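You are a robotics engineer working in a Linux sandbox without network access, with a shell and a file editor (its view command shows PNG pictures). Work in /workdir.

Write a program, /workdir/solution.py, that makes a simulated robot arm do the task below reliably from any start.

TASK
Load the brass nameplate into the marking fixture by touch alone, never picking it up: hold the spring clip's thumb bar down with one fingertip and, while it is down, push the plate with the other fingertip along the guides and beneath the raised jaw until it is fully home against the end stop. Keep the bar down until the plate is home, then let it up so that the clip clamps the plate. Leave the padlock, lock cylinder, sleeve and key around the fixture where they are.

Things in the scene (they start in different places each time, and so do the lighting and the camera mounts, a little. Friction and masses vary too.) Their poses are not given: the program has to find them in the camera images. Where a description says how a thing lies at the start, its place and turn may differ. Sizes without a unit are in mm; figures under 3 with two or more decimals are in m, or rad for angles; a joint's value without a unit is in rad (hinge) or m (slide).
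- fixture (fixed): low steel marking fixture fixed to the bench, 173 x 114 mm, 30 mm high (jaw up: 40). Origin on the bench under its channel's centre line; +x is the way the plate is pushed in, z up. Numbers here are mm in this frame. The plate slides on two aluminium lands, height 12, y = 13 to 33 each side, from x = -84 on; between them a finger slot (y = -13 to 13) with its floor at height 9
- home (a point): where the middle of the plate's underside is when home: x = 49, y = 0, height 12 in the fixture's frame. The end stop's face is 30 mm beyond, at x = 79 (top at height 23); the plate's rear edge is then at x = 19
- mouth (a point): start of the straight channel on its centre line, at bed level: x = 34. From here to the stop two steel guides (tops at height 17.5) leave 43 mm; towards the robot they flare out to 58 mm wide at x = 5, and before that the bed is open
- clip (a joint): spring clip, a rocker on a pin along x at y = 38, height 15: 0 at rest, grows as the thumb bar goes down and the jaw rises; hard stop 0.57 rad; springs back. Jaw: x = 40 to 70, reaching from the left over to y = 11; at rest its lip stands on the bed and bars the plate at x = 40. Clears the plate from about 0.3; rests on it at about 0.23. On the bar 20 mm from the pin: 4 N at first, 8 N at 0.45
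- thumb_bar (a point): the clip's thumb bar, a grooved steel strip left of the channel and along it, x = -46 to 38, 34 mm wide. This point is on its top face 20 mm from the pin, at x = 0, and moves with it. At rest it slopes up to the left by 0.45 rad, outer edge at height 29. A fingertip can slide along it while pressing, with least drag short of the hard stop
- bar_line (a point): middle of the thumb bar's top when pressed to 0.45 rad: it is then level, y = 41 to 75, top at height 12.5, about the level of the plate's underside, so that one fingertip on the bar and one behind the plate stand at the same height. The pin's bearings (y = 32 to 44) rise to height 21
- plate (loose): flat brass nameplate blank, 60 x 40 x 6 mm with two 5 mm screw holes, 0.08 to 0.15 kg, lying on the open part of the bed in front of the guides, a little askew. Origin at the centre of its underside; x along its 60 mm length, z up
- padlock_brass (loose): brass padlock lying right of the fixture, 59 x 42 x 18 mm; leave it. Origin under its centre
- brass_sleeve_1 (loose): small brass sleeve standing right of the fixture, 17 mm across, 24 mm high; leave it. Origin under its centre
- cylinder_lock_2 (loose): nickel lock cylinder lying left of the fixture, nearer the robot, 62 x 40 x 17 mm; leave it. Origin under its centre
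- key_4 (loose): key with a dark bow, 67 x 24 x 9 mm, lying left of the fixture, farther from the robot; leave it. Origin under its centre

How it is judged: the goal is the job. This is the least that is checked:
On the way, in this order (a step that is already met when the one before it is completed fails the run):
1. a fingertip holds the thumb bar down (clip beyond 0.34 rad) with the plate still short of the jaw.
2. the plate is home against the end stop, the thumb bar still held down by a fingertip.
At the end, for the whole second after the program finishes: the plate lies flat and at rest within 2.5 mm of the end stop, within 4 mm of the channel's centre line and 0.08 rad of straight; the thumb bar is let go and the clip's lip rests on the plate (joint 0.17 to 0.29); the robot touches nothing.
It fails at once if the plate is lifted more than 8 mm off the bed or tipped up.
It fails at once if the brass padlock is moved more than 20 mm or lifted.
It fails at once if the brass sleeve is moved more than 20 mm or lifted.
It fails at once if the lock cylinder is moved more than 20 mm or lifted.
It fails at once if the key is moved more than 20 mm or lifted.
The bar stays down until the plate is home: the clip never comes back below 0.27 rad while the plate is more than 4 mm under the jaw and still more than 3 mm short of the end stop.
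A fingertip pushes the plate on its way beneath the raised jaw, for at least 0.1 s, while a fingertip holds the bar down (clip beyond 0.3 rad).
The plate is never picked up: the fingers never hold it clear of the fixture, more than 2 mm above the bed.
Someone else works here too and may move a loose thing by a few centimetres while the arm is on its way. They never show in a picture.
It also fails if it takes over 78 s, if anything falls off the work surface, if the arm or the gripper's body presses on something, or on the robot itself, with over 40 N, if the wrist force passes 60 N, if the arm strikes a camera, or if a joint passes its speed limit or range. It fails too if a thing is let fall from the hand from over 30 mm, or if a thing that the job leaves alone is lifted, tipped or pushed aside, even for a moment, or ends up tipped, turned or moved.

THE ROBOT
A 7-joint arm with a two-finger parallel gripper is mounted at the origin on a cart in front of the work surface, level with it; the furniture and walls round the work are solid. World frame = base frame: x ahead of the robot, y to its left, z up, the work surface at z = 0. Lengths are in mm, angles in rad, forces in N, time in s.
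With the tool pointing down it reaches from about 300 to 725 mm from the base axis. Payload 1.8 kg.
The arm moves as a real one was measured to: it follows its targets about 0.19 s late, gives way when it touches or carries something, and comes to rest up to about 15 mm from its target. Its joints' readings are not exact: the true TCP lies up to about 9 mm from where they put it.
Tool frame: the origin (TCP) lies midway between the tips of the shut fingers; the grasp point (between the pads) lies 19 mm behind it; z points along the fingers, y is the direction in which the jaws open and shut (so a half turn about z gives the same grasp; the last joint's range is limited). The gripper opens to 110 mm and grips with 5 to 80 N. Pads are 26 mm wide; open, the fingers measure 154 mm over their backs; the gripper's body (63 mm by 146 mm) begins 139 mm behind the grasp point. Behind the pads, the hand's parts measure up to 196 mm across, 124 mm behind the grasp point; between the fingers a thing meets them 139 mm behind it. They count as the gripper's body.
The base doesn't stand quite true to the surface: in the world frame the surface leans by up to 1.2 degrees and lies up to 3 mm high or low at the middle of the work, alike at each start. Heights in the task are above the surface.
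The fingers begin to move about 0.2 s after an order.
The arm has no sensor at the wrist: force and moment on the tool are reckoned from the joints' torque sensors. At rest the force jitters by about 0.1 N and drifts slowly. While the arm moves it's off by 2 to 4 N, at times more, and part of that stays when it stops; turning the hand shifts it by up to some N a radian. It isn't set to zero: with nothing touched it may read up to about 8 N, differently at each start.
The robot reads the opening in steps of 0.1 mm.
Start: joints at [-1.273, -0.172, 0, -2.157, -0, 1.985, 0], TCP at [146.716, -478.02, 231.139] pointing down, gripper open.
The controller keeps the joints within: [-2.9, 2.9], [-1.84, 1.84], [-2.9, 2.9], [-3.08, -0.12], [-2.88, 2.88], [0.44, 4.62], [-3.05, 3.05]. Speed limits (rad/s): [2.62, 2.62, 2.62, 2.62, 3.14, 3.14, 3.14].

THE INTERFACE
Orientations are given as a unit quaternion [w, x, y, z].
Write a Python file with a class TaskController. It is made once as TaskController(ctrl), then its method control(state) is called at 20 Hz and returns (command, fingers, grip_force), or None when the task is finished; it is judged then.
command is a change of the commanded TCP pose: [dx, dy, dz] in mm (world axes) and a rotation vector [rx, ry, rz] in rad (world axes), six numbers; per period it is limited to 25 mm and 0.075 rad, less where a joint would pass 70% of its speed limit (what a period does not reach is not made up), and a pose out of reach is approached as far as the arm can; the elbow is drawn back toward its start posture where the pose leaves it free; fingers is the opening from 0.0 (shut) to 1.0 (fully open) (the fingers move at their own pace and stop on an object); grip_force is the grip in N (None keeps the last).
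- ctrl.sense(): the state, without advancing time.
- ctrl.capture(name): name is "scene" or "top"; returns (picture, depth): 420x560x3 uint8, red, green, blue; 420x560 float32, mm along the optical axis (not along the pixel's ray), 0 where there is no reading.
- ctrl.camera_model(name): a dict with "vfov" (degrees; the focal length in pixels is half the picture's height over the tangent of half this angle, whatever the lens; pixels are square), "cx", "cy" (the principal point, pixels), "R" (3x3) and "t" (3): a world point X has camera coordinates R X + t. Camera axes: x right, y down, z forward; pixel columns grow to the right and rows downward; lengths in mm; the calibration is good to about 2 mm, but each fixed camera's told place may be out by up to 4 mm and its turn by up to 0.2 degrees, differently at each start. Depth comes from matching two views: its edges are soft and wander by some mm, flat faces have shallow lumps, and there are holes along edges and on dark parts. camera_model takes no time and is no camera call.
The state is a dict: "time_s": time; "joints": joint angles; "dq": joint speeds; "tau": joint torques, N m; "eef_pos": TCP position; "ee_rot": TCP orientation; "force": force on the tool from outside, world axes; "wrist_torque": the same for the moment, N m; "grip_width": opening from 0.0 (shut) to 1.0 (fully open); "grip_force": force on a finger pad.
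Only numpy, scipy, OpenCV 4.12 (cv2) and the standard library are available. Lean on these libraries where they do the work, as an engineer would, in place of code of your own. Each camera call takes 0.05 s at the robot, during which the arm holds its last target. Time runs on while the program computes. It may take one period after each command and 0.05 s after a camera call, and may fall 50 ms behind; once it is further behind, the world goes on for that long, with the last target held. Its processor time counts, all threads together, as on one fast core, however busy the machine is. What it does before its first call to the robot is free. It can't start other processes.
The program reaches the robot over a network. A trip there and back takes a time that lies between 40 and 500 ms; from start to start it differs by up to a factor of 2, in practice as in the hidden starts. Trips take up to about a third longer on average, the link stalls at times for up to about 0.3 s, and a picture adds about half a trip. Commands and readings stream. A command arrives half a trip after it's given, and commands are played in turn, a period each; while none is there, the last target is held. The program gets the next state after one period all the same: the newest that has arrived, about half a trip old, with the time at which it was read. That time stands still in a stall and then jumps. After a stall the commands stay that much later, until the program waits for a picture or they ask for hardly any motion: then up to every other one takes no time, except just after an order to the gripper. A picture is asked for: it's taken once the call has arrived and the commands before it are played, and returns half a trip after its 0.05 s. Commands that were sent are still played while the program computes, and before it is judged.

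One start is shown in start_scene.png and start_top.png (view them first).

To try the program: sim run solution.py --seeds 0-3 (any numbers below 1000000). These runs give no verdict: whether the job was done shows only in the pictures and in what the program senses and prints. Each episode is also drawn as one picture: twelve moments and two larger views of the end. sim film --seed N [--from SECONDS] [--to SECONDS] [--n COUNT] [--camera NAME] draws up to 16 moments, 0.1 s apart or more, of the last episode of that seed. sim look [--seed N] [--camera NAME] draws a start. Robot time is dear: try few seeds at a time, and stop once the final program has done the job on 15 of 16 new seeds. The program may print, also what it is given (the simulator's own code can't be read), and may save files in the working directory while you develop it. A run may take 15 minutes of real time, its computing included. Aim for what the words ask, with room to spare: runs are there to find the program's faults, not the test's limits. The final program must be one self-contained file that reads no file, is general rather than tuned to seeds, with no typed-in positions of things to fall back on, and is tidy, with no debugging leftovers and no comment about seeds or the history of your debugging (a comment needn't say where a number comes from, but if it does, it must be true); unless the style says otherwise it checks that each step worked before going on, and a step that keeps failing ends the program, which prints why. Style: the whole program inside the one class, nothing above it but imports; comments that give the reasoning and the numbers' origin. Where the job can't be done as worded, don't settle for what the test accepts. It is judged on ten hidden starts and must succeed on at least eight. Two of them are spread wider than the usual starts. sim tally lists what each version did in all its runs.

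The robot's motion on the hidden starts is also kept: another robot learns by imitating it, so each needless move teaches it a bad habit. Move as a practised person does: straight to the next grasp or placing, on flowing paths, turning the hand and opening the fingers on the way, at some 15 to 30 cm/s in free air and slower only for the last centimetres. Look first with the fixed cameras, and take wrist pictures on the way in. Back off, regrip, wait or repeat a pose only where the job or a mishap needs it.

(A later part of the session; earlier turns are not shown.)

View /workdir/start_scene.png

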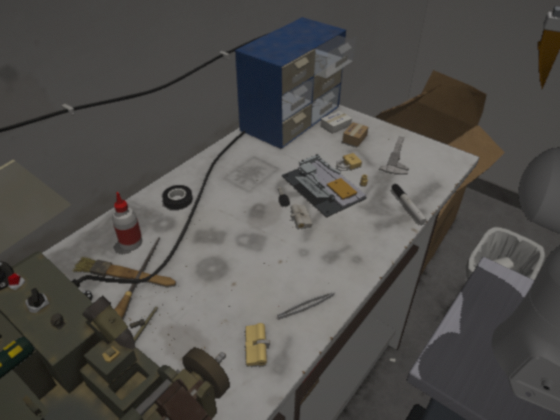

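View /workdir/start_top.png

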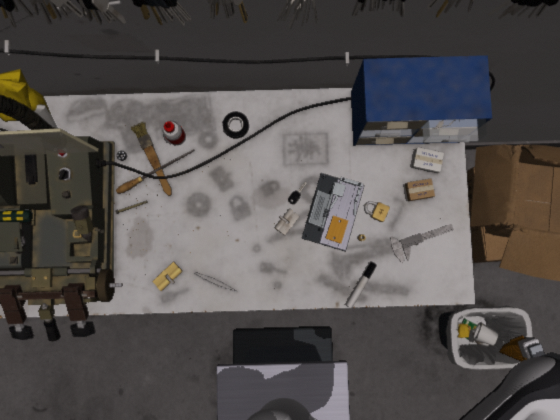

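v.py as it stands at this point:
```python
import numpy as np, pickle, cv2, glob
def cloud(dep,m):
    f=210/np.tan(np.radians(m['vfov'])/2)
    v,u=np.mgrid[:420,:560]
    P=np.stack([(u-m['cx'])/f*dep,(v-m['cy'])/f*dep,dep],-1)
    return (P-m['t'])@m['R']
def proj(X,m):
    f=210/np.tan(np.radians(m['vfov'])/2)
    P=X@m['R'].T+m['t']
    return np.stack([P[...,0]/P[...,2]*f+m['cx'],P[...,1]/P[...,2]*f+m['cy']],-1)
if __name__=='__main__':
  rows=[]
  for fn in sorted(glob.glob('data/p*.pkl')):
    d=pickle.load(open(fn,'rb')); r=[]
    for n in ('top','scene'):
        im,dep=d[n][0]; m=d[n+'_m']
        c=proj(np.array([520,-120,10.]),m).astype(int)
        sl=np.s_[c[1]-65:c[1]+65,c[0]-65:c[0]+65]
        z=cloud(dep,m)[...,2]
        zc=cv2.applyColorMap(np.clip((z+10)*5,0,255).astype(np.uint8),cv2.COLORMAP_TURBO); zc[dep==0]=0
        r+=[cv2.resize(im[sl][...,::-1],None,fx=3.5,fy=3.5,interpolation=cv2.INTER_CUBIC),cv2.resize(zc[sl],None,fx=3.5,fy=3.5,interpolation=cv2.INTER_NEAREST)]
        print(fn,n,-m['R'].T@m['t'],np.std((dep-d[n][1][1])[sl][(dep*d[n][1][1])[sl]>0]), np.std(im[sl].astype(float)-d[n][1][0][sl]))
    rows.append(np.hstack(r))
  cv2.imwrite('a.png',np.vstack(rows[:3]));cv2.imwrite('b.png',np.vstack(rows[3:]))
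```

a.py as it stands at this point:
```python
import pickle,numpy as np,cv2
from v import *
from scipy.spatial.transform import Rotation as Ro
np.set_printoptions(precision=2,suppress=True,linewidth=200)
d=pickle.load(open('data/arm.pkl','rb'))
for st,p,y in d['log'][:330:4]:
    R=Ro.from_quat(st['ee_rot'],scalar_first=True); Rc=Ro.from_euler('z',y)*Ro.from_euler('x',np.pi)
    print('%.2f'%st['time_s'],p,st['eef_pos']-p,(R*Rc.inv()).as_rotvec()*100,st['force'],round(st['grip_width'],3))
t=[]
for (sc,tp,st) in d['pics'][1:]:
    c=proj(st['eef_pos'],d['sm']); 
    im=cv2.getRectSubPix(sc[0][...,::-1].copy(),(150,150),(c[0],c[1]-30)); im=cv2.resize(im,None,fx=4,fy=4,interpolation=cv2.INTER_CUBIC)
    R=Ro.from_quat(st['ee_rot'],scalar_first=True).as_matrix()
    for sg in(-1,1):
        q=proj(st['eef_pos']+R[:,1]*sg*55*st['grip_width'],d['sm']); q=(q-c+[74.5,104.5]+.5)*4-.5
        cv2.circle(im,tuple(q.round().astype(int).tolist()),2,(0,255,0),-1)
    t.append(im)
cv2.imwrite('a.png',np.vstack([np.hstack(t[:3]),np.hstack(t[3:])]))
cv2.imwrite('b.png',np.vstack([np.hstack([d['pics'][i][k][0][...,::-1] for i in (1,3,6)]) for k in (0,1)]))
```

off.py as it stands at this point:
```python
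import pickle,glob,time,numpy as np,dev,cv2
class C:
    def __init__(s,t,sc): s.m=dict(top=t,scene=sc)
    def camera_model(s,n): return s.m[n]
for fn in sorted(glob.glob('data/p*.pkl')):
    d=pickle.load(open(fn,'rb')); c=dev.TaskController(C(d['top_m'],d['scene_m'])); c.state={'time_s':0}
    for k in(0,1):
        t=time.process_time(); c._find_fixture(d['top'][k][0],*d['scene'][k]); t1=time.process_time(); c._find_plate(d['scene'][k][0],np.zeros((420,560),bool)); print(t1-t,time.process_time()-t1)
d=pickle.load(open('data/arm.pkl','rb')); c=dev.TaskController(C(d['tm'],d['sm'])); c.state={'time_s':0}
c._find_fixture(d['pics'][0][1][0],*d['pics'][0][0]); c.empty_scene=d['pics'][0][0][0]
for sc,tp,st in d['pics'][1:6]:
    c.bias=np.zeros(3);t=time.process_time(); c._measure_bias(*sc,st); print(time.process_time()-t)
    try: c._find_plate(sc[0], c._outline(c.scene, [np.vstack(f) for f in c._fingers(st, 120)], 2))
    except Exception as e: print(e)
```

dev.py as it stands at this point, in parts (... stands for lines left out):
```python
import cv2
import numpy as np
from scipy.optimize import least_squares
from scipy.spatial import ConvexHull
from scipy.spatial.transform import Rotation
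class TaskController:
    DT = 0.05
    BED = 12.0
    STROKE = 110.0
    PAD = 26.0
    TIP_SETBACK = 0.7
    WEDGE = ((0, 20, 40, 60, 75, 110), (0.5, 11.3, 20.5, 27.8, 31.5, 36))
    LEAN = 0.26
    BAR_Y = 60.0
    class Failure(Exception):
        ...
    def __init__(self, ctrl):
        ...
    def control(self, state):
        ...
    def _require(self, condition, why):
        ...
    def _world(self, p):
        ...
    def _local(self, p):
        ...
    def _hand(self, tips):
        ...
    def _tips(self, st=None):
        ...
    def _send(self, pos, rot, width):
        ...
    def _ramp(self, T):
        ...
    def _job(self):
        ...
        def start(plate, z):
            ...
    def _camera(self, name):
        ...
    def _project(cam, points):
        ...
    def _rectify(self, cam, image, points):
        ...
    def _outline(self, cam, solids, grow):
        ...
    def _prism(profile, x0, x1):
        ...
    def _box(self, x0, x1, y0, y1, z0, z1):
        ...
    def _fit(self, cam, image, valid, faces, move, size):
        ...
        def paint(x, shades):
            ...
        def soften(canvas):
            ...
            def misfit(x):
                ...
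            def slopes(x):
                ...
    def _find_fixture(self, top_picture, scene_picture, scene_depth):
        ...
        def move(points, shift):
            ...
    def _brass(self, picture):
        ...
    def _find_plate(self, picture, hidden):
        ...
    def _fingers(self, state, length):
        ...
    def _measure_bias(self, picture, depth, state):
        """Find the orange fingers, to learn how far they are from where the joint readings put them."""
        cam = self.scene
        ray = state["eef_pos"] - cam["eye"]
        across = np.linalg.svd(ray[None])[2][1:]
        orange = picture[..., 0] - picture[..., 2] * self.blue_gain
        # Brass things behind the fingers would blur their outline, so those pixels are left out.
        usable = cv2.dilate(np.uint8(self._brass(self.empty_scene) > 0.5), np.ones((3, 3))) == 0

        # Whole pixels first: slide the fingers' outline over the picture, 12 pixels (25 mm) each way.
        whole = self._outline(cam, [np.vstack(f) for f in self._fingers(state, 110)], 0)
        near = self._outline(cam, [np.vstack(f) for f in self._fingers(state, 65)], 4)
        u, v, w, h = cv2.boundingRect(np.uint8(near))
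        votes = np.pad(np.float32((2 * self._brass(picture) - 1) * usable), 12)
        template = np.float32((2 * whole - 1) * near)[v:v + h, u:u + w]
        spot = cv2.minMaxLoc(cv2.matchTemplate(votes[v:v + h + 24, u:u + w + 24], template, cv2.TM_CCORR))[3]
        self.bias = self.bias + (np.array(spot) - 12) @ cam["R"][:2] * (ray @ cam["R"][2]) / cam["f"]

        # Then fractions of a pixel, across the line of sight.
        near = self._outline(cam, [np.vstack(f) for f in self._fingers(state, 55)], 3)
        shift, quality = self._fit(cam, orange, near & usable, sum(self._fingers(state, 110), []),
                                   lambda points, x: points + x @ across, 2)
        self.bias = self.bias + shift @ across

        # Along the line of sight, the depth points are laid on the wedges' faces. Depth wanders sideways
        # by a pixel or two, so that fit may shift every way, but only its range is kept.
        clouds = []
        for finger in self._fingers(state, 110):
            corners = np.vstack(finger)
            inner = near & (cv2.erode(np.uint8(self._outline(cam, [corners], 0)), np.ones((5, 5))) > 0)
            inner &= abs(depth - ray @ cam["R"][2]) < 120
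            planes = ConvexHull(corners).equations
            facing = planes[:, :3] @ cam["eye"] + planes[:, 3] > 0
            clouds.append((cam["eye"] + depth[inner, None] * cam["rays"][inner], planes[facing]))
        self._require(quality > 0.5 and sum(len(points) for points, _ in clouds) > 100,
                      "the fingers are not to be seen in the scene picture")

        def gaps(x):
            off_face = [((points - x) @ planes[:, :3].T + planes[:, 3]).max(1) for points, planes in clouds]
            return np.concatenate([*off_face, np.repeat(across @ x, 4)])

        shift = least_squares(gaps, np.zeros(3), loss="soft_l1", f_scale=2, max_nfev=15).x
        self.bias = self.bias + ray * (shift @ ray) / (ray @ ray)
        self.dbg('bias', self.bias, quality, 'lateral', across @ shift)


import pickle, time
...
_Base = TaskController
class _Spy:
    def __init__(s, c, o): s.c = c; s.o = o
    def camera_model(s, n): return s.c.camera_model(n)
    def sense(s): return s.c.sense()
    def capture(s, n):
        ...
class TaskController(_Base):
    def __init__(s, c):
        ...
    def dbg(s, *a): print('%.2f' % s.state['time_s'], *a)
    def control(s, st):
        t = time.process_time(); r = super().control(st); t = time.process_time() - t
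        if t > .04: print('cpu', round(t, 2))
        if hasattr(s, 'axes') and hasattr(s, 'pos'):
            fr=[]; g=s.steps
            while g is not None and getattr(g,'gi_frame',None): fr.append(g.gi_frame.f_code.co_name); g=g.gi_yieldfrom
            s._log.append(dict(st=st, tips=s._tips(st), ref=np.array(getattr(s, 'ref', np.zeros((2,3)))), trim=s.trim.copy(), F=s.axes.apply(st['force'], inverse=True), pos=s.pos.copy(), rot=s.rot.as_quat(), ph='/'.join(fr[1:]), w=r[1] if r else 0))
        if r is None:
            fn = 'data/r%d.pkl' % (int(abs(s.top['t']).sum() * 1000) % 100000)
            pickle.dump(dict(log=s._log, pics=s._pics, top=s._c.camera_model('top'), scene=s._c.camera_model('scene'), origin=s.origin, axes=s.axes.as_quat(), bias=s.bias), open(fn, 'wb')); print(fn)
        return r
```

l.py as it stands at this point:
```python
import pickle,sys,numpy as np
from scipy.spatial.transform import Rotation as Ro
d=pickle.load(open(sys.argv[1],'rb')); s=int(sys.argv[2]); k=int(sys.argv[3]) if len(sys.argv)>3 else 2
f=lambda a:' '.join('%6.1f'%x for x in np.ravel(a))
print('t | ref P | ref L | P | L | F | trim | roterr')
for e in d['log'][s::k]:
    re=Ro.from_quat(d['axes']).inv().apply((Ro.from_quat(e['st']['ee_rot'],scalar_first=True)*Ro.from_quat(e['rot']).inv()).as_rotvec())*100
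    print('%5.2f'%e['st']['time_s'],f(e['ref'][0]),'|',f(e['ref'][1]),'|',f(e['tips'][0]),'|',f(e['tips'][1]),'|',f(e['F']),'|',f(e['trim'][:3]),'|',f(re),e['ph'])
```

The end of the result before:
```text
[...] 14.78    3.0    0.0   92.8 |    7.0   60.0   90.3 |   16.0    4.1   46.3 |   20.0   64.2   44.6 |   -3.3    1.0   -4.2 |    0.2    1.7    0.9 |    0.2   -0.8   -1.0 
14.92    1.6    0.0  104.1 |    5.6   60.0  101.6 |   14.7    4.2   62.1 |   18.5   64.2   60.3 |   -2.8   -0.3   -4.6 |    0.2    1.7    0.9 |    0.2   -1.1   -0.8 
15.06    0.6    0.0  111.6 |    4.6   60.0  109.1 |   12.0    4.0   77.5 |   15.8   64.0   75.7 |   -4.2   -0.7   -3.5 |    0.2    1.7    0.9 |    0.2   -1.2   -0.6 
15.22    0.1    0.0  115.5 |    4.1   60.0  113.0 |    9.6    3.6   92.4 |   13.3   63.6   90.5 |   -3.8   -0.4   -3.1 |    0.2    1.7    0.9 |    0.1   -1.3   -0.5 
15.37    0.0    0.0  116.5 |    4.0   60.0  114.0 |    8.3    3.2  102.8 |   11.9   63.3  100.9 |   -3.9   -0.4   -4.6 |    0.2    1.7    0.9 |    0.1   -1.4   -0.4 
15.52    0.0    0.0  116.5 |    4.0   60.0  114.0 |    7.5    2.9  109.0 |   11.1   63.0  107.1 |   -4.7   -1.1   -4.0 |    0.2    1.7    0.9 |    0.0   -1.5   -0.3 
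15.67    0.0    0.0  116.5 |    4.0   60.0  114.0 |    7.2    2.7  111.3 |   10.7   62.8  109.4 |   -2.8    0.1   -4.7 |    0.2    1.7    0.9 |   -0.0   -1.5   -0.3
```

```bash
cd /workdir; sim film --seed 0 --from 7.9 --to 12.5 --n 4 --camera scene; cat > show.py <<'E'
import pickle,sys,numpy as np,cv2,dev
from scipy.spatial.transform import Rotation as Ro
class C:
    def __init__(s,t,sc): s.m=dict(top=t,scene=sc)
    def camera_model(s,n): return s.m[n]
T=[]
for fn in sys.argv[1:]:
  d=pickle.load(open(fn,'rb')); c=dev.TaskController(C(d['top'],d['scene'])); c.origin=d['origin']; c.axes=Ro.from_quat(d['axes']); c.bias=d['bias']
  for n,(im,dep),st in d['pics']:
    if n!='scene': continue
    u,v=c._project(c.scene,c._world([0,20,40])).astype(int)-50; o=cv2.resize(im[v:v+100,u:u+100,::-1],None,fx=6,fy=6,interpolation=cv2.INTER_CUBIC)
    o=np.clip(o*1.4,0,255).astype(np.uint8)
    px=lambda p:(((c._project(c.scene,p)-[u,v])+.5)*6-.5).round().astype(np.int32)
    for f in c._fingers(st,110): cv2.polylines(o,[cv2.convexHull(px(np.vstack(f)))],True,(0,255,0))
    for p in ([[-86,-35,0],[-86,79,0],[87,79,0]],[[-84,-33,12],[-84,33,12],[85,33,12]]): cv2.polylines(o,[px(c._world(p))],False,(0,0,255))
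    T.append(o)
while len(T)%3: T.append(T[0]*0)
cv2.imwrite('a.png',np.vstack([np.hstack(T[i:i+3]) for i in range(0,len(T),3)]))
E
python3 show.py data/r63440.pkl; ls pics
```

View /workdir/a.png

```text
picture: /workdir/pics/part_0_0.png
film_7_0.png
film_8_0.png
part_0_0.png
```

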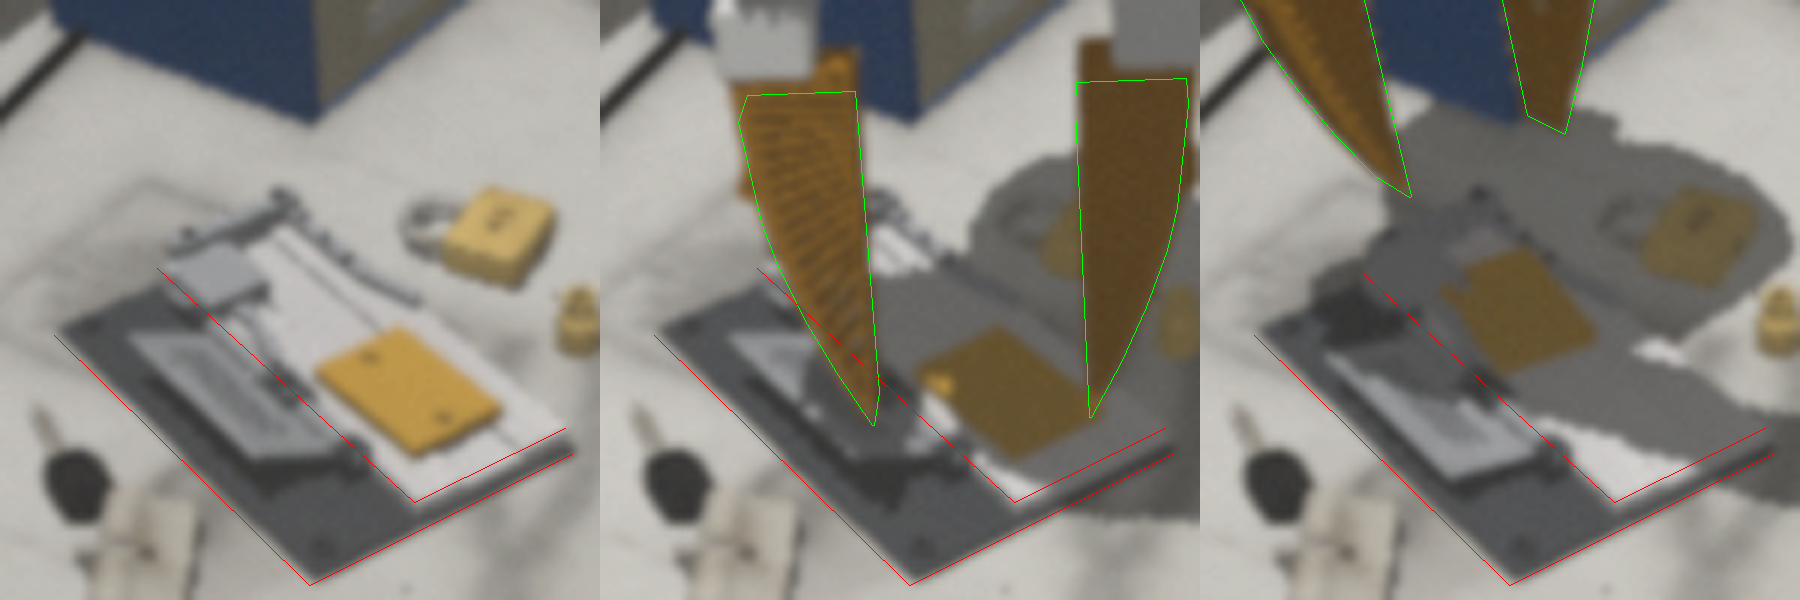

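```bash
cd /workdir; python3 -c "
import cv2
im=cv2.imread('pics/part_0_0.png'); print(im.shape)
h,w=im.shape[:2]
"
```

View /workdir/pics/part_0_0.png

```text
(900, 1200, 3)
```

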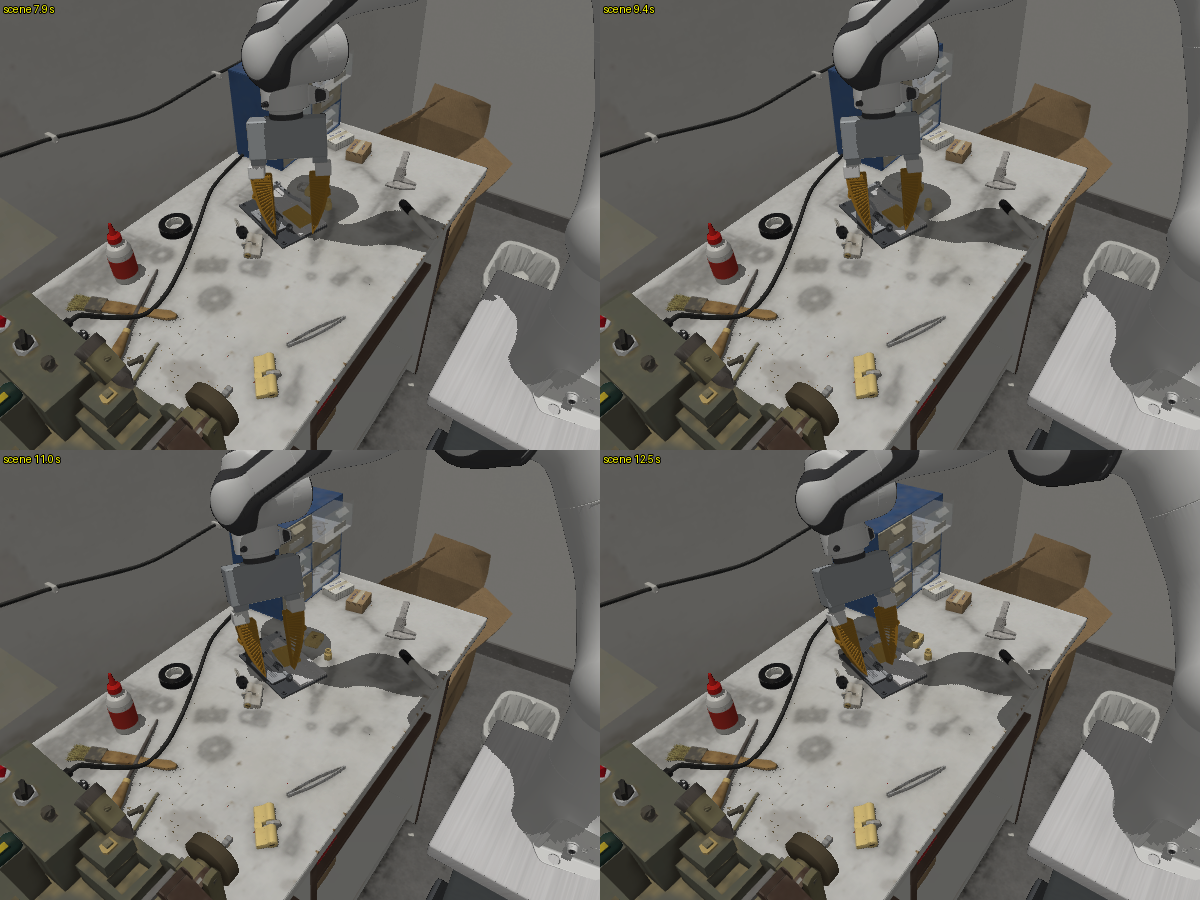

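```bash
cd /workdir; cat > zoom.sh <<'E'
#!/bin/bash
# zoom.sh seed from to cx cy
f=$(sim film --seed $1 --from $2 --to $3 --n 4 --camera scene | awk '{print $2}')
python3 -c "
import cv2,numpy as np
im=cv2.imread('$f'); cx,cy=$4,$5
t=[cv2.resize(np.clip(im[y+cy-50:y+cy+40,x+cx-60:x+cx+60]*1.5,0,255).astype(np.uint8),None,fx=7,fy=7,interpolation=cv2.INTER_CUBIC) for y in(0,450) for x in(0,600)]
cv2.imwrite('z.png',np.vstack([np.hstack(t[:2]),np.hstack(t[2:])]))"
E
chmod +x zoom.sh; ./zoom.sh 0 10 12.4 285 215; sim film --seed 0 --from 12 --to 12 --n 1 --camera scene; python3 -c "
import cv2,glob
for f in glob.glob('pics/part*'): print(f,cv2.imread(f).shape)"
```

View /workdir/z.png

```text
picture: /workdir/pics/part_2_0.png
pics/part_0_0.png (900, 1200, 3)
pics/part_1_0.png (900, 1200, 3)
pics/part_2_0.png (450, 1200, 3)
```

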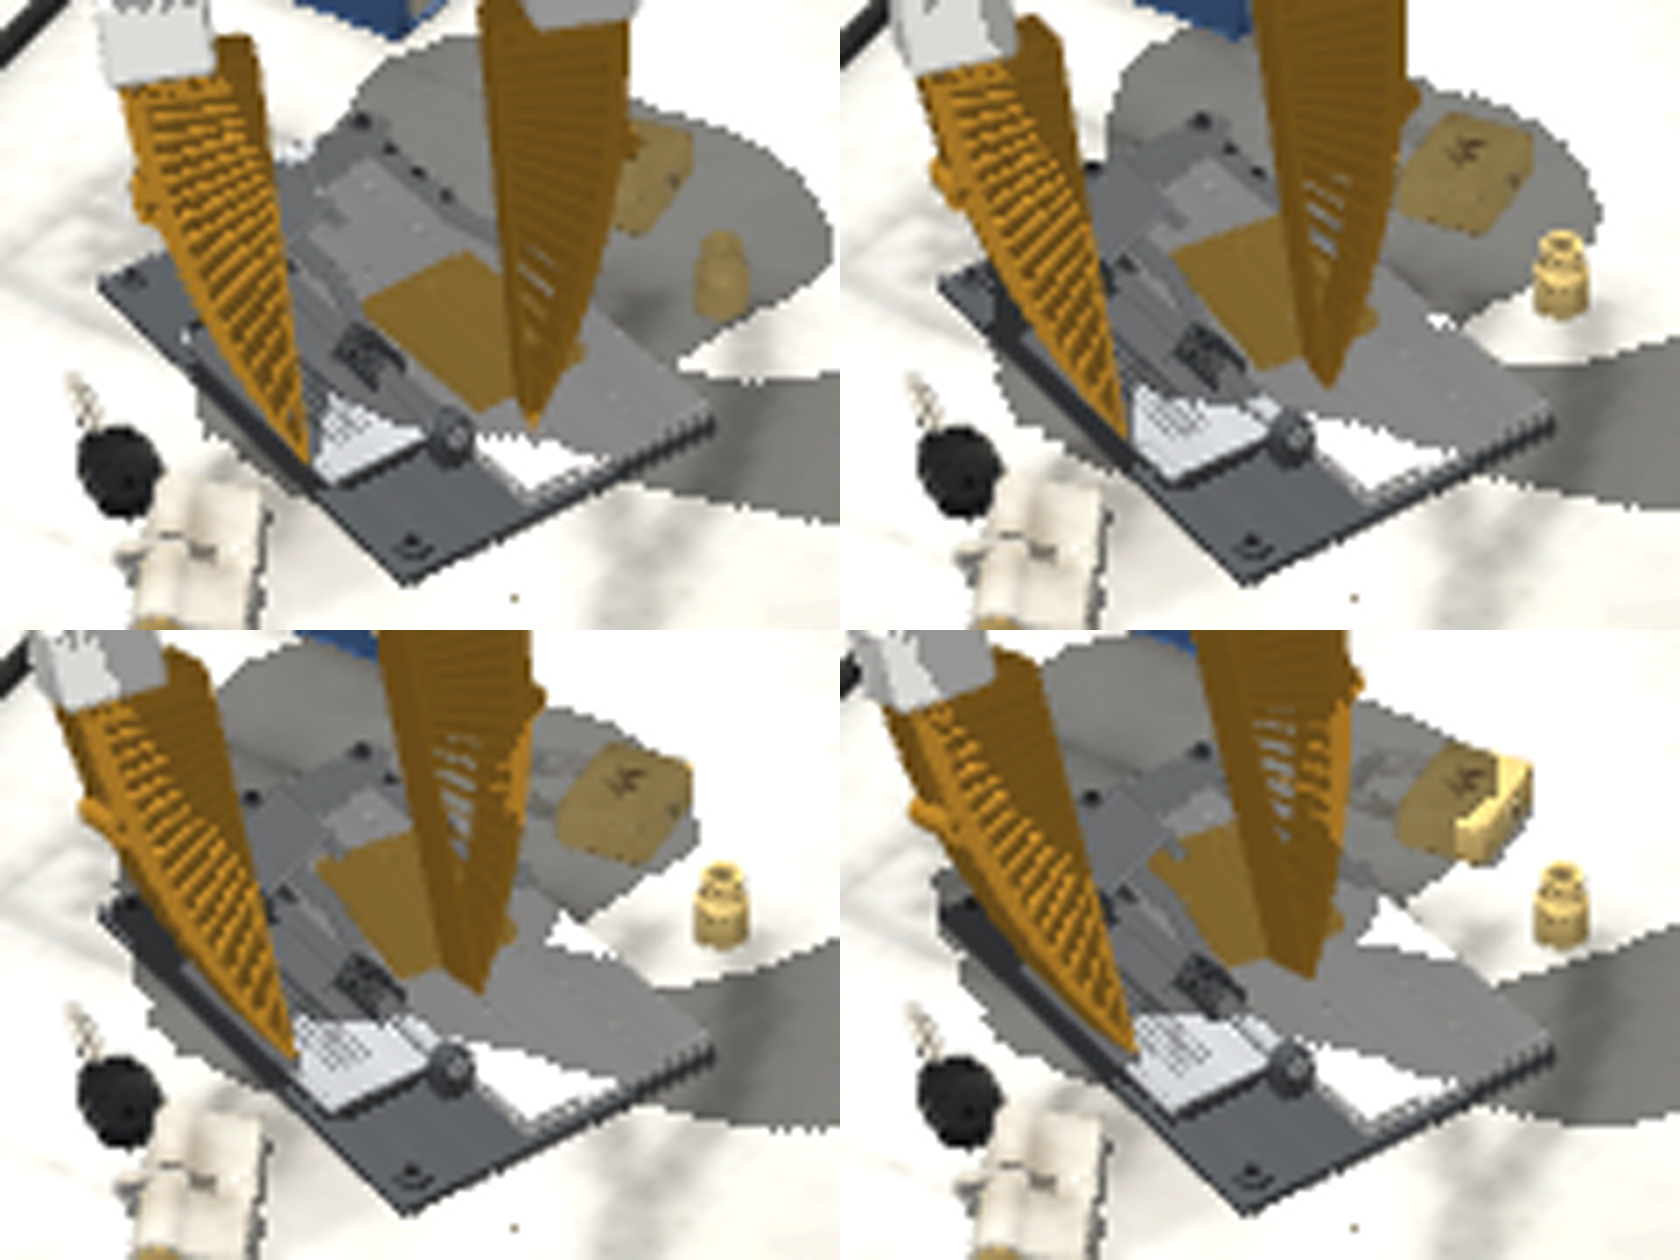

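```bash
cd /workdir; cat > dz.py <<'E'
import pickle,numpy as np,cv2
from v import *
from scipy.spatial.transform import Rotation as Ro
d=pickle.load(open('data/arm.pkl','rb')); m=d['sm']; r=pickle.load(open('data/r63440.pkl','rb'))
o=r['origin']; A=Ro.from_quat(r['axes']).as_matrix()
col=lambda a,k:cv2.applyColorMap(np.clip(a*k+128,0,255).astype(np.uint8),cv2.COLORMAP_TURBO)
T=[]
for dep in [d['pics'][i][0][1] for i in (0,1,3)]:
    h=((cloud(dep,m)-o)@A)[...,2]; h=cv2.medianBlur(h.astype(np.float32),5); h=cv2.GaussianBlur(h,(0,0),1)
    T.append(cv2.resize(col(h,20)[60:380,140:480],None,fx=1.8,fy=1.8))
U=[]
for (im,dep),st in [(d['pics'][1][0],d['pics'][1][2]),(d['pics'][3][0],d['pics'][3][2]),r['pics'][2][1:]]:
    R=Ro.from_quat(st['ee_rot'],scalar_first=True).as_matrix()
    P=(cloud(dep,m)-st['eef_pos']-[-8,1,-5])@R
    u,v=proj(st['eef_pos'],m).astype(int)-[60,105]
    U.append(cv2.resize(col(P[...,0]+13,6)[v:v+120,u:u+120],(612,612),interpolation=cv2.INTER_NEAREST))
    e=cv2.Canny(cv2.resize(im[v:v+120,u:u+120],(612,612),interpolation=cv2.INTER_CUBIC),15,30); U[-1][e>0]=255
cv2.imwrite('a.png',np.vstack([np.hstack(T),np.hstack(U)]))
E
python3 dz.py
```

View /workdir/a.png

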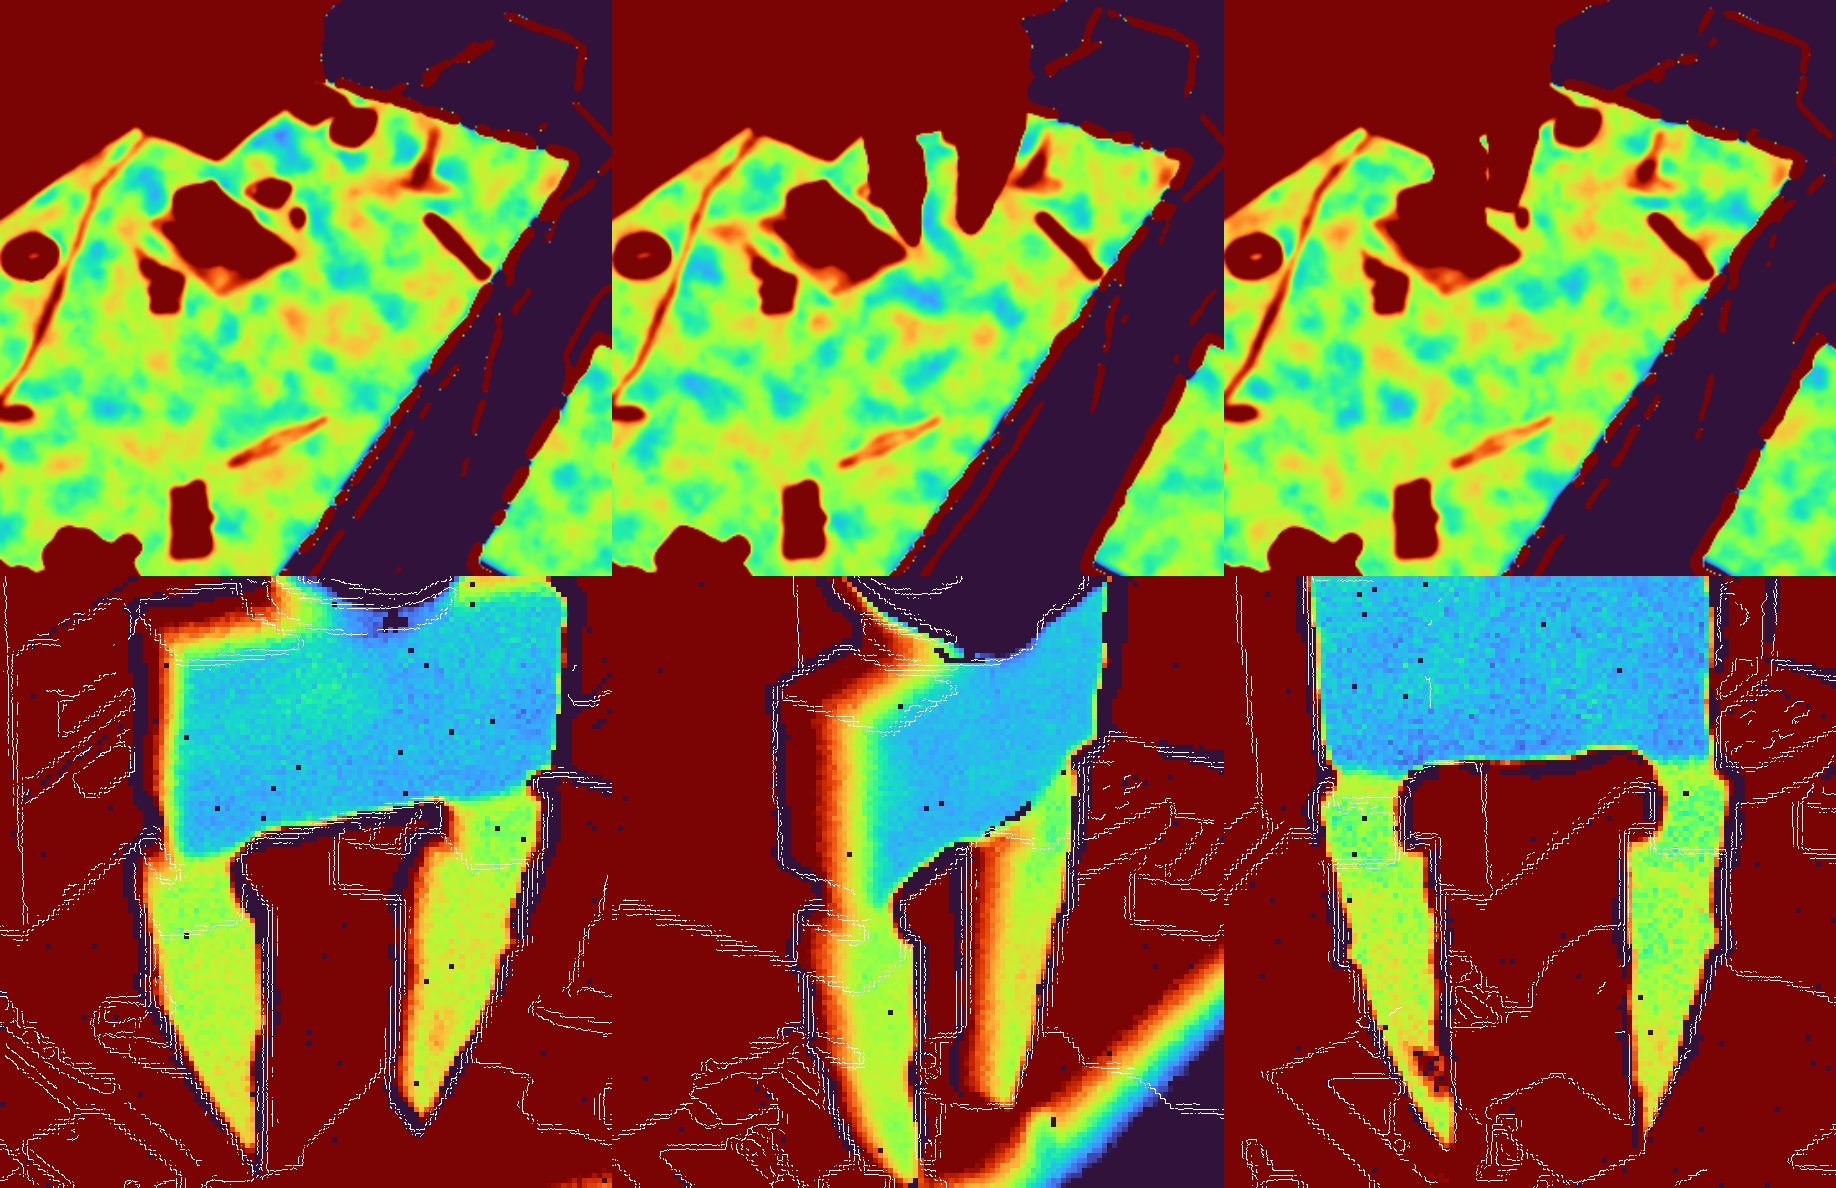

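```bash
cd /workdir; python3 - <<'E'
s=open('vision.txt').read()
i=s.index("        # Along the line of sight, the depth points")
s=s[:i]+'''        # Along the line of sight from depth. The slim fingers' depth is smeared with what lies behind
        # them, so the broad flat side of the gripper's body is used: the part of it well inside its edges.
        hand = Rotation.from_quat(state["ee_rot"], scalar_first=True)
        patch = hand.apply([[-self.BODY_SIDE, y, z] for y in (-58, 58) for z in (-170, -205)])
        patch += state["eef_pos"] + self.bias
        pixels = self._outline(cam, [patch], 0) & (depth > 0)
        normal = hand.apply([1, 0, 0])
        gaps = (cam["eye"] + depth[pixels, None] * cam["rays"][pixels] - patch[0]) @ normal
        gaps = gaps[abs(gaps) < 25]
        self._require(quality > 0.5 and len(gaps) > 100, "the hand is not to be seen in the scene picture")
        self.bias = self.bias + ray * np.median(gaps) / (ray @ normal)
        self.dbg('bias', self.bias, quality, len(gaps), np.percentile(gaps, [10, 50, 90]))
        fp = []
        for side in (1, -1):
            half = state["grip_width"] * self.STROKE / 2
            patch = hand.apply([[-13, side * (half + y), z] for y in (8, 22) for z in (-65, -105)]) + state["eef_pos"] + self.bias
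            pixels = self._outline(cam, [patch], 0) & (depth > 0)
            fp.append(np.median((cam["eye"] + depth[pixels, None] * cam["rays"][pixels] - patch[0]) @ normal))
        self.dbg('fingerface', np.array(fp))
'''
open('vision.txt','w').write(s)
E
cat > head.txt <<'E'
import cv2
import numpy as np
from scipy.optimize import least_squares
from scipy.spatial.transform import Rotation


class TaskController:
    """Loads the nameplate in one stroke: the left fingertip on the thumb bar, the right one pushing.

    The plate starts well behind the bar, so the hand lands turned, with the left finger ahead, and
    straightens and narrows as it slides. Motion is planned as `tips`, a 2 x 3 array of the front
    corners of the two fingertips (pusher, presser) in the fixture's frame. Millimetres, radians, seconds.
    """

    DT = 0.05
    PUSHER, PRESSER = 0, 1

    # The gripper. Stroke and pad width are the task's; the rest was measured in scene pictures.
    STROKE = 110.0
    PAD = 26.0
    TIP_SETBACK = 0.7       # each finger's inner face lies this far outside the opening that is read
    WEDGE = ((0, 20, 40, 60, 75, 110), (0.5, 11.3, 20.5, 27.8, 31.5, 36))   # above the tip, thickness
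    BODY_SIDE = 25.0        # from the tool's axis to the flat side of the gripper's body

    # The fixture, from the task.
    BED = 12.0
    HOME_X = 49.0
    HALF_PLATE = 30.0

    # The stroke.
    BAR_Y = 59.0            # about the middle of the bar (41 to 75), 21 mm from its pin
    BAR_X = -28.0           # the presser lands no farther back than this: 18 mm onto the bar
    BAR_DOWN = 10.0         # the bar's top at BAR_Y on its hard stop: 12.5 - 21 * tan(0.57 - 0.45)
    PUSHER_ABOVE = 2.5      # puts the pusher at 12.5: over the slot's floor (9), under the plate's top (18)
    LEAN = 0.26             # leaning forward lifts the tips' rear corners 7 mm, clear of the lands
    GAP = 9.0               # the pusher lands this far behind the plate
    HOVER = 52.0            # 22 mm over the fixture, for errors that are not yet measured there
    PRESS = 20.0            # the arm gives about 2 mm per N, so aiming this far under the bar's stop
    #                         presses with some 10 N, a little more than the spring's 8 to 9 N
    LAG = 8                 # periods from a command to the reading of its effect (arm and network)

    class Failure(Exception):
        """A step that did not work, with the reason."""

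    def __init__(self, ctrl):
        self.ctrl = ctrl
        self.top, self.scene = self._camera("top"), self._camera("scene")
        self.bias = np.zeros(3)         # TCP as the scene camera sees it, less TCP as the joints read it
        self.trim = np.zeros((2, 3))    # added to the planned tips to make up for the joints' friction
        self.planned = []               # the tips asked for, period by period
        self.readings = []              # (time, tips) as read
        self.state = None
        self.steps = self._job()

    def control(self, state):
        self.fresh = self.state is None or state["time_s"] > self.state["time_s"]
        self.state = state
        try:
            return next(self.steps, None)
        except self.Failure as why:
            print("Stopped:", why)
            return None

    def _require(self, condition, why):
        if not condition:
            raise self.Failure(why)

    # ------------------------------------------------------------------ the job

    def _job(self):
        top_picture = self.ctrl.capture("top")[0]
        self.empty_scene, depth = self.ctrl.capture("scene")
        self._find_fixture(top_picture, self.empty_scene, depth)
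        plate = self._find_plate(self.empty_scene, np.zeros(depth.shape, bool))
        self.target = self.state["eef_pos"], Rotation.from_quat(self.state["ee_rot"], scalar_first=True)

        for _ in range(3):
            yield from self._approach(self._landing(plate, self.HOVER))
            plate = self._look()
            trouble = yield from self._press(plate)
            if not trouble:
                trouble = yield from self._slide(plate)
            yield from self._release()
            jaw = self._world(np.vstack(self._box(40, 70, 11, 41, 16, 32)))
            plate = self._find_plate(self.ctrl.capture("scene")[0], self._outline(self.scene, [jaw], 1))
            # The picture is good to about 2 mm, so it confirms the stop that was felt, or overrules a doubt.
            if abs(plate[0] - self.HOME_X) <= (2 if trouble else 4):
                print("The plate is home and clamped.")
                return
            print(f"The plate is {self.HOME_X - plate[0]:.0f} mm short of home:", trouble or "it stuck")
        raise self.Failure("the plate would not go home in three strokes")

    def _landing(self, plate, height):
        """The tips at the start of the stroke, with the presser at the given height."""
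        x, y, yaw = plate
        # Pushing in line with the plate's centre does not turn it. Pushing a little to the side that its
        # front end is off to swings that end towards the middle of the guides.
        aside = np.clip(0.4 * (y + self.HALF_PLATE * np.sin(yaw)), -4, 4)
        rear = x - (self.HALF_PLATE + aside * np.sin(yaw)) / np.cos(yaw) - self.GAP
        tips = np.array([[rear, y + aside, height + self.PUSHER_ABOVE],
                         [max(self.BAR_X, rear + 4), self.BAR_Y, height]])
        self._require(np.linalg.norm(tips[0] - tips[1]) < self.STROKE and abs(y) < 25,
                      "the plate lies where the fingers cannot span it and the bar")
        return tips

    def _approach(self, tips):
        """One curve to the tips, coming in from above, turning the hand and setting the fingers on the way."""
        (start, first), (end, last, opening) = self.target, self._hand(tips)
        via = end + [0, 0, min(70, np.linalg.norm(end - start) / 2)]
        turn = (last * first.inv()).as_rotvec()
        # 20 cm/s on average makes the peak about 30 cm/s.
        for u in self._ramp(max(np.linalg.norm(end - start) / 200, np.linalg.norm(turn) / 0.6, 0.8)):
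            yield self._command((1 - u) ** 2 * start + 2 * u * (1 - u) * via + u * u * end,
                                Rotation.from_rotvec(u * turn) * first, opening)
        # The arm is 0.19 s behind its target; let it arrive so that picture and reading agree.
        for _ in range(5):
            yield self._command(end, last, opening)
        self.planned, self.trim = [tips], np.zeros((2, 3))

    def _look(self):
        """One picture from just above the fixture: where the fingers truly are, and where the plate is now."""
        picture, depth = self.ctrl.capture("scene")
        self.state = self.ctrl.sense()
        before = self.bias
        self._measure_bias(picture, depth, self.state)
        # Plan on from where the tips are; what the target differs from that by starts the trim.
        aimed = self.planned[-1] + self.axes.apply(self.bias - before, inverse=True)
        self.planned, self.trim = [self._tips()], aimed - self._tips()
        fingers = [np.vstack(finger) for finger in self._fingers(self.state, 120)]
        return self._find_plate(picture, self._outline(self.scene, fingers, 2))

    def _press(self, plate):
        """Come down behind the plate and press the bar to its stop. Returns what went wrong, if anything."""
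        start, end = self.planned[-1], self._landing(plate, self.BAR_DOWN - self.PRESS)
        unloaded = self._force()[2]
        # Sideways first, blending into the descent; a plate that was moved only lengthens that part.
        sideways = 0.5 + abs(end - start)[:, :2].max() / 80
        down = 1.7
        for t in np.arange(self.DT, sideways - 0.5 + down + self.DT, self.DT):
            u, v = self._ease(t / sideways), self._ease((t - sideways + 0.5) / down)
            yield self._follow(start + (end - start) * [u, u, v], along=True)
        # The bar is down when the presser stands at its height and carries the spring (4 N and more).
        for waited in range(40):
            if self._tips()[self.PRESSER, 2] < self.BAR_DOWN + 3 and self._force()[2] > unloaded + 3:
                return None
            end = end - [0, 0, 0.5 * (waited > self.LAG)]
            yield self._follow(end, along=True)
        return "the thumb bar did not go down"

    def _slide(self, plate):
        """Push until the plate stops, the bar held down. Returns what went wrong, if anything."""
        start = self.planned[-1]
        home = self.HOME_X - self.HALF_PLATE
        # The pusher holds its line until the plate's front is between the flares (x = 5, the pusher
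        # 60 mm behind), then carries the plate's rear end over to the centre line by the mouth.
        carry = -(plate[1] - self.HALF_PLATE * np.sin(plate[2]))
        carry_from = max(start[0, 0], -48)
        skew = start[1, 0] - start[0, 0]
        x, deeper = start[0, 0], 0.0
        self.readings = []
        for step in range(300):
            tips = self._tips()
            if self.fresh:
                self.readings.append((self.state["time_s"], tips[self.PUSHER, 0], x))
            # If the bar starts to rise, press harder, and from 4 mm up (0.38 rad) wait for it.
            risen = tips[self.PRESSER, 2] - self.BAR_DOWN
            deeper = min(deeper + 0.5 * (risen > 2.5), 15)
            speed = np.interp(x, [home, home + 15], [45, 25]) * self._ease((step + 1) / 8)
            x += speed * self.DT * (risen < 4.5)
            done = np.clip((x - start[0, 0]) / (home + 12 - start[0, 0]), 0, 1)
            y = start[0, 1] + carry * self._ease((x - carry_from) / 35)
            yield self._follow(np.array([[x, y, start[0, 2] - deeper],
                                         [x + skew + (4 - skew) * done, self.BAR_Y, start[1, 2] - deeper]]), along=False)
            reached = self._tips()[self.PUSHER, 0]
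            if reached > home + 10:
                return "the pusher passed over the plate"
            if self._stalled():
                self.dbg('stall', self._tips().ravel(), x, self._force())
                if reached > home - 8:
                    return None
                if x - reached > 55:
                    return "the plate jammed on its way"
        return "the thumb bar would not stay down"

    def _stalled(self):
        """Whether the pusher has stood still for 0.4 s, with its target moving on and far ahead."""
        if not self.readings:
            return False
        now, reached, aimed = self.readings[-1]
        earlier = [r for r in self.readings if r[0] <= now - 0.4]
        return bool(earlier) and reached - earlier[-1][1] < 0.8 and aimed - earlier[-1][2] > 6 and aimed - reached > 30

    def _release(self):
        """One curve back and up: the pusher leaves the plate before it rises, so it cannot drag it up."""
        start = self.planned[-1]
        back = self._tips()[self.PUSHER, 0] - 10 - start[0, 0] - self.trim[0, 0]
        for t in np.arange(self.DT, 1.9, self.DT):
            # High enough that the fingers no longer hide the plate from the scene camera.
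            yield self._follow(start + [back * self._ease(t / 0.6), 0, 125 * self._ease((t - 0.35) / 1.5)], along=False)
        for _ in range(3):
            yield self._follow(self.planned[-1], along=False)

    # ------------------------------------------------------------------ moving the hand

    @staticmethod
    def _ease(u):
        """0 to 1 with a gentle start and end; the peak rate is 1.5 times the mean."""
        u = np.clip(u, 0, 1)
        return u * u * (3 - 2 * u)

    def _ramp(self, seconds):
        return self._ease(np.linspace(0, 1, int(seconds / self.DT) + 1)[1:])

    def _world(self, points):
        return self.axes.apply(points) + self.origin

    def _local(self, points):
        return self.axes.apply(points - self.origin, inverse=True)

    def _force(self):
        return self.axes.apply(self.state["force"], inverse=True)

    def _hand(self, tips):
        """TCP position, orientation and opening that put the fingertips' front corners at the tips."""
        pusher, presser = self._world(tips)
        span = np.linalg.norm(pusher - presser)
        y = (pusher - presser) / span
        x = np.cross(self.axes.apply([0, 0, 1]), y)
        x /= np.linalg.norm(x)
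        hand = Rotation.from_matrix(np.c_[x, y, np.cross(x, y)]) * Rotation.from_euler("y", -self.LEAN)
        position = (pusher + presser) / 2 - hand.apply([self.PAD / 2, 0, 0]) - self.bias
        return position, hand, span - 2 * self.TIP_SETBACK

    def _tips(self, state=None):
        """Where the tips are by the latest reading."""
        state = state or self.state
        hand = Rotation.from_quat(state["ee_rot"], scalar_first=True)
        half = state["grip_width"] * self.STROKE / 2 + self.TIP_SETBACK
        corners = hand.apply([[self.PAD / 2, half, 0], [self.PAD / 2, -half, 0]])
        return self._local(corners + state["eef_pos"] + self.bias)

    def _follow(self, tips, along):
        """The command towards the tips, trimming away the drift that the joints' friction causes.

        Trimmed are the tips' sideways places, their difference in height and, if `along`, their x.
        Their common height is not: the arm's give there is what presses the bar.
        """
        if self.fresh:
            error = self.planned[max(len(self.planned) - self.LAG, 0)] - self._tips()
            error[:, 2] -= error[self.PRESSER, 2]
            # A gain of 1.5 /s is about the most that stays calm with 0.4 s of lag.
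            self.trim = np.clip(self.trim + 1.5 * self.DT * error * [along, 1, 1], -20, 20)
        self.planned.append(tips)
        self.ref = tips
        return self._command(*self._hand(tips + self.trim))

    def _command(self, position, hand, opening):
        change = np.r_[position - self.target[0], (hand * self.target[1].inv()).as_rotvec()]
        self.target = position, hand
        return change, float(np.clip(opening / self.STROKE, 0, 1)), 40.0

E
sed -i "s/hasattr(s, 'pos')/hasattr(s, 'target')/; s/pos=s.pos.copy(), rot=s.rot.as_quat()/pos=s.target[0].copy(), rot=s.target[1].as_quat()/" wrap.txt
sed -i "s/f(e\['trim'\]\[:3\])/f(e['trim'])/" l.py
cat head.txt vision.txt wrap.txt > dev.py; OMP_NUM_THREADS=1 python3 off.py 2>&1| grep -A1 -E "bias|Err|Trace"
python3 - <<'E'
import pickle,dev,numpy as np
from scipy.spatial.transform import Rotation as Ro
class C:
    def __init__(s,t,sc): s.m=dict(top=t,scene=sc)
    def camera_model(s,n): return s.m[n]
d=pickle.load(open('data/r63440.pkl','rb')); c=dev.TaskController(C(d['top'],d['scene'])); c.state={'time_s':0}
c._find_fixture(d['pics'][0][1][0],*d['pics'][1][1]); c.empty_scene=d['pics'][1][1][0]
c._measure_bias(*d['pics'][2][1],d['pics'][2][2])
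E
```

```text
0.00 bias [-7.48 -0.27 -6.11] 0.9804823 1136 [-0.86  0.68  2.65]
0.00 fingerface [1.31 0.29]
--
0.00 bias [-7.95 -0.86 -6.79] 0.9783814 1074 [-0.72  1.03  2.75]
0.00 fingerface [-0.74  0.58]
--
0.00 bias [-6.63 -2.85 -5.14] 0.86970043 618 [-0.17  0.86  2.34]
0.00 fingerface [ 0.61 -0.18]
--
0.00 bias [-7.16 -1.27 -5.8 ] 0.94817746 663 [-1.25  0.56  2.59]
0.00 fingerface [-1.65 -0.48]
--
0.00 bias [-4.96 -2.2  -7.71] 0.90877306 8446 [2.17 3.27 4.37]
0.00 fingerface [-1.43 -1.5 ]
0.00 fixture 0.7871412634849548 0.86076415 [571.59 -77.72  -3.67] [ 0.01  0.02 -0.34] [-0.35 -0.25 -0.22]
0.00 bias [-6.58  1.61 -7.46] 0.9505214 1268 [-1.19  0.97  3.04]
0.00 fingerface [-1.68  0.61]
```

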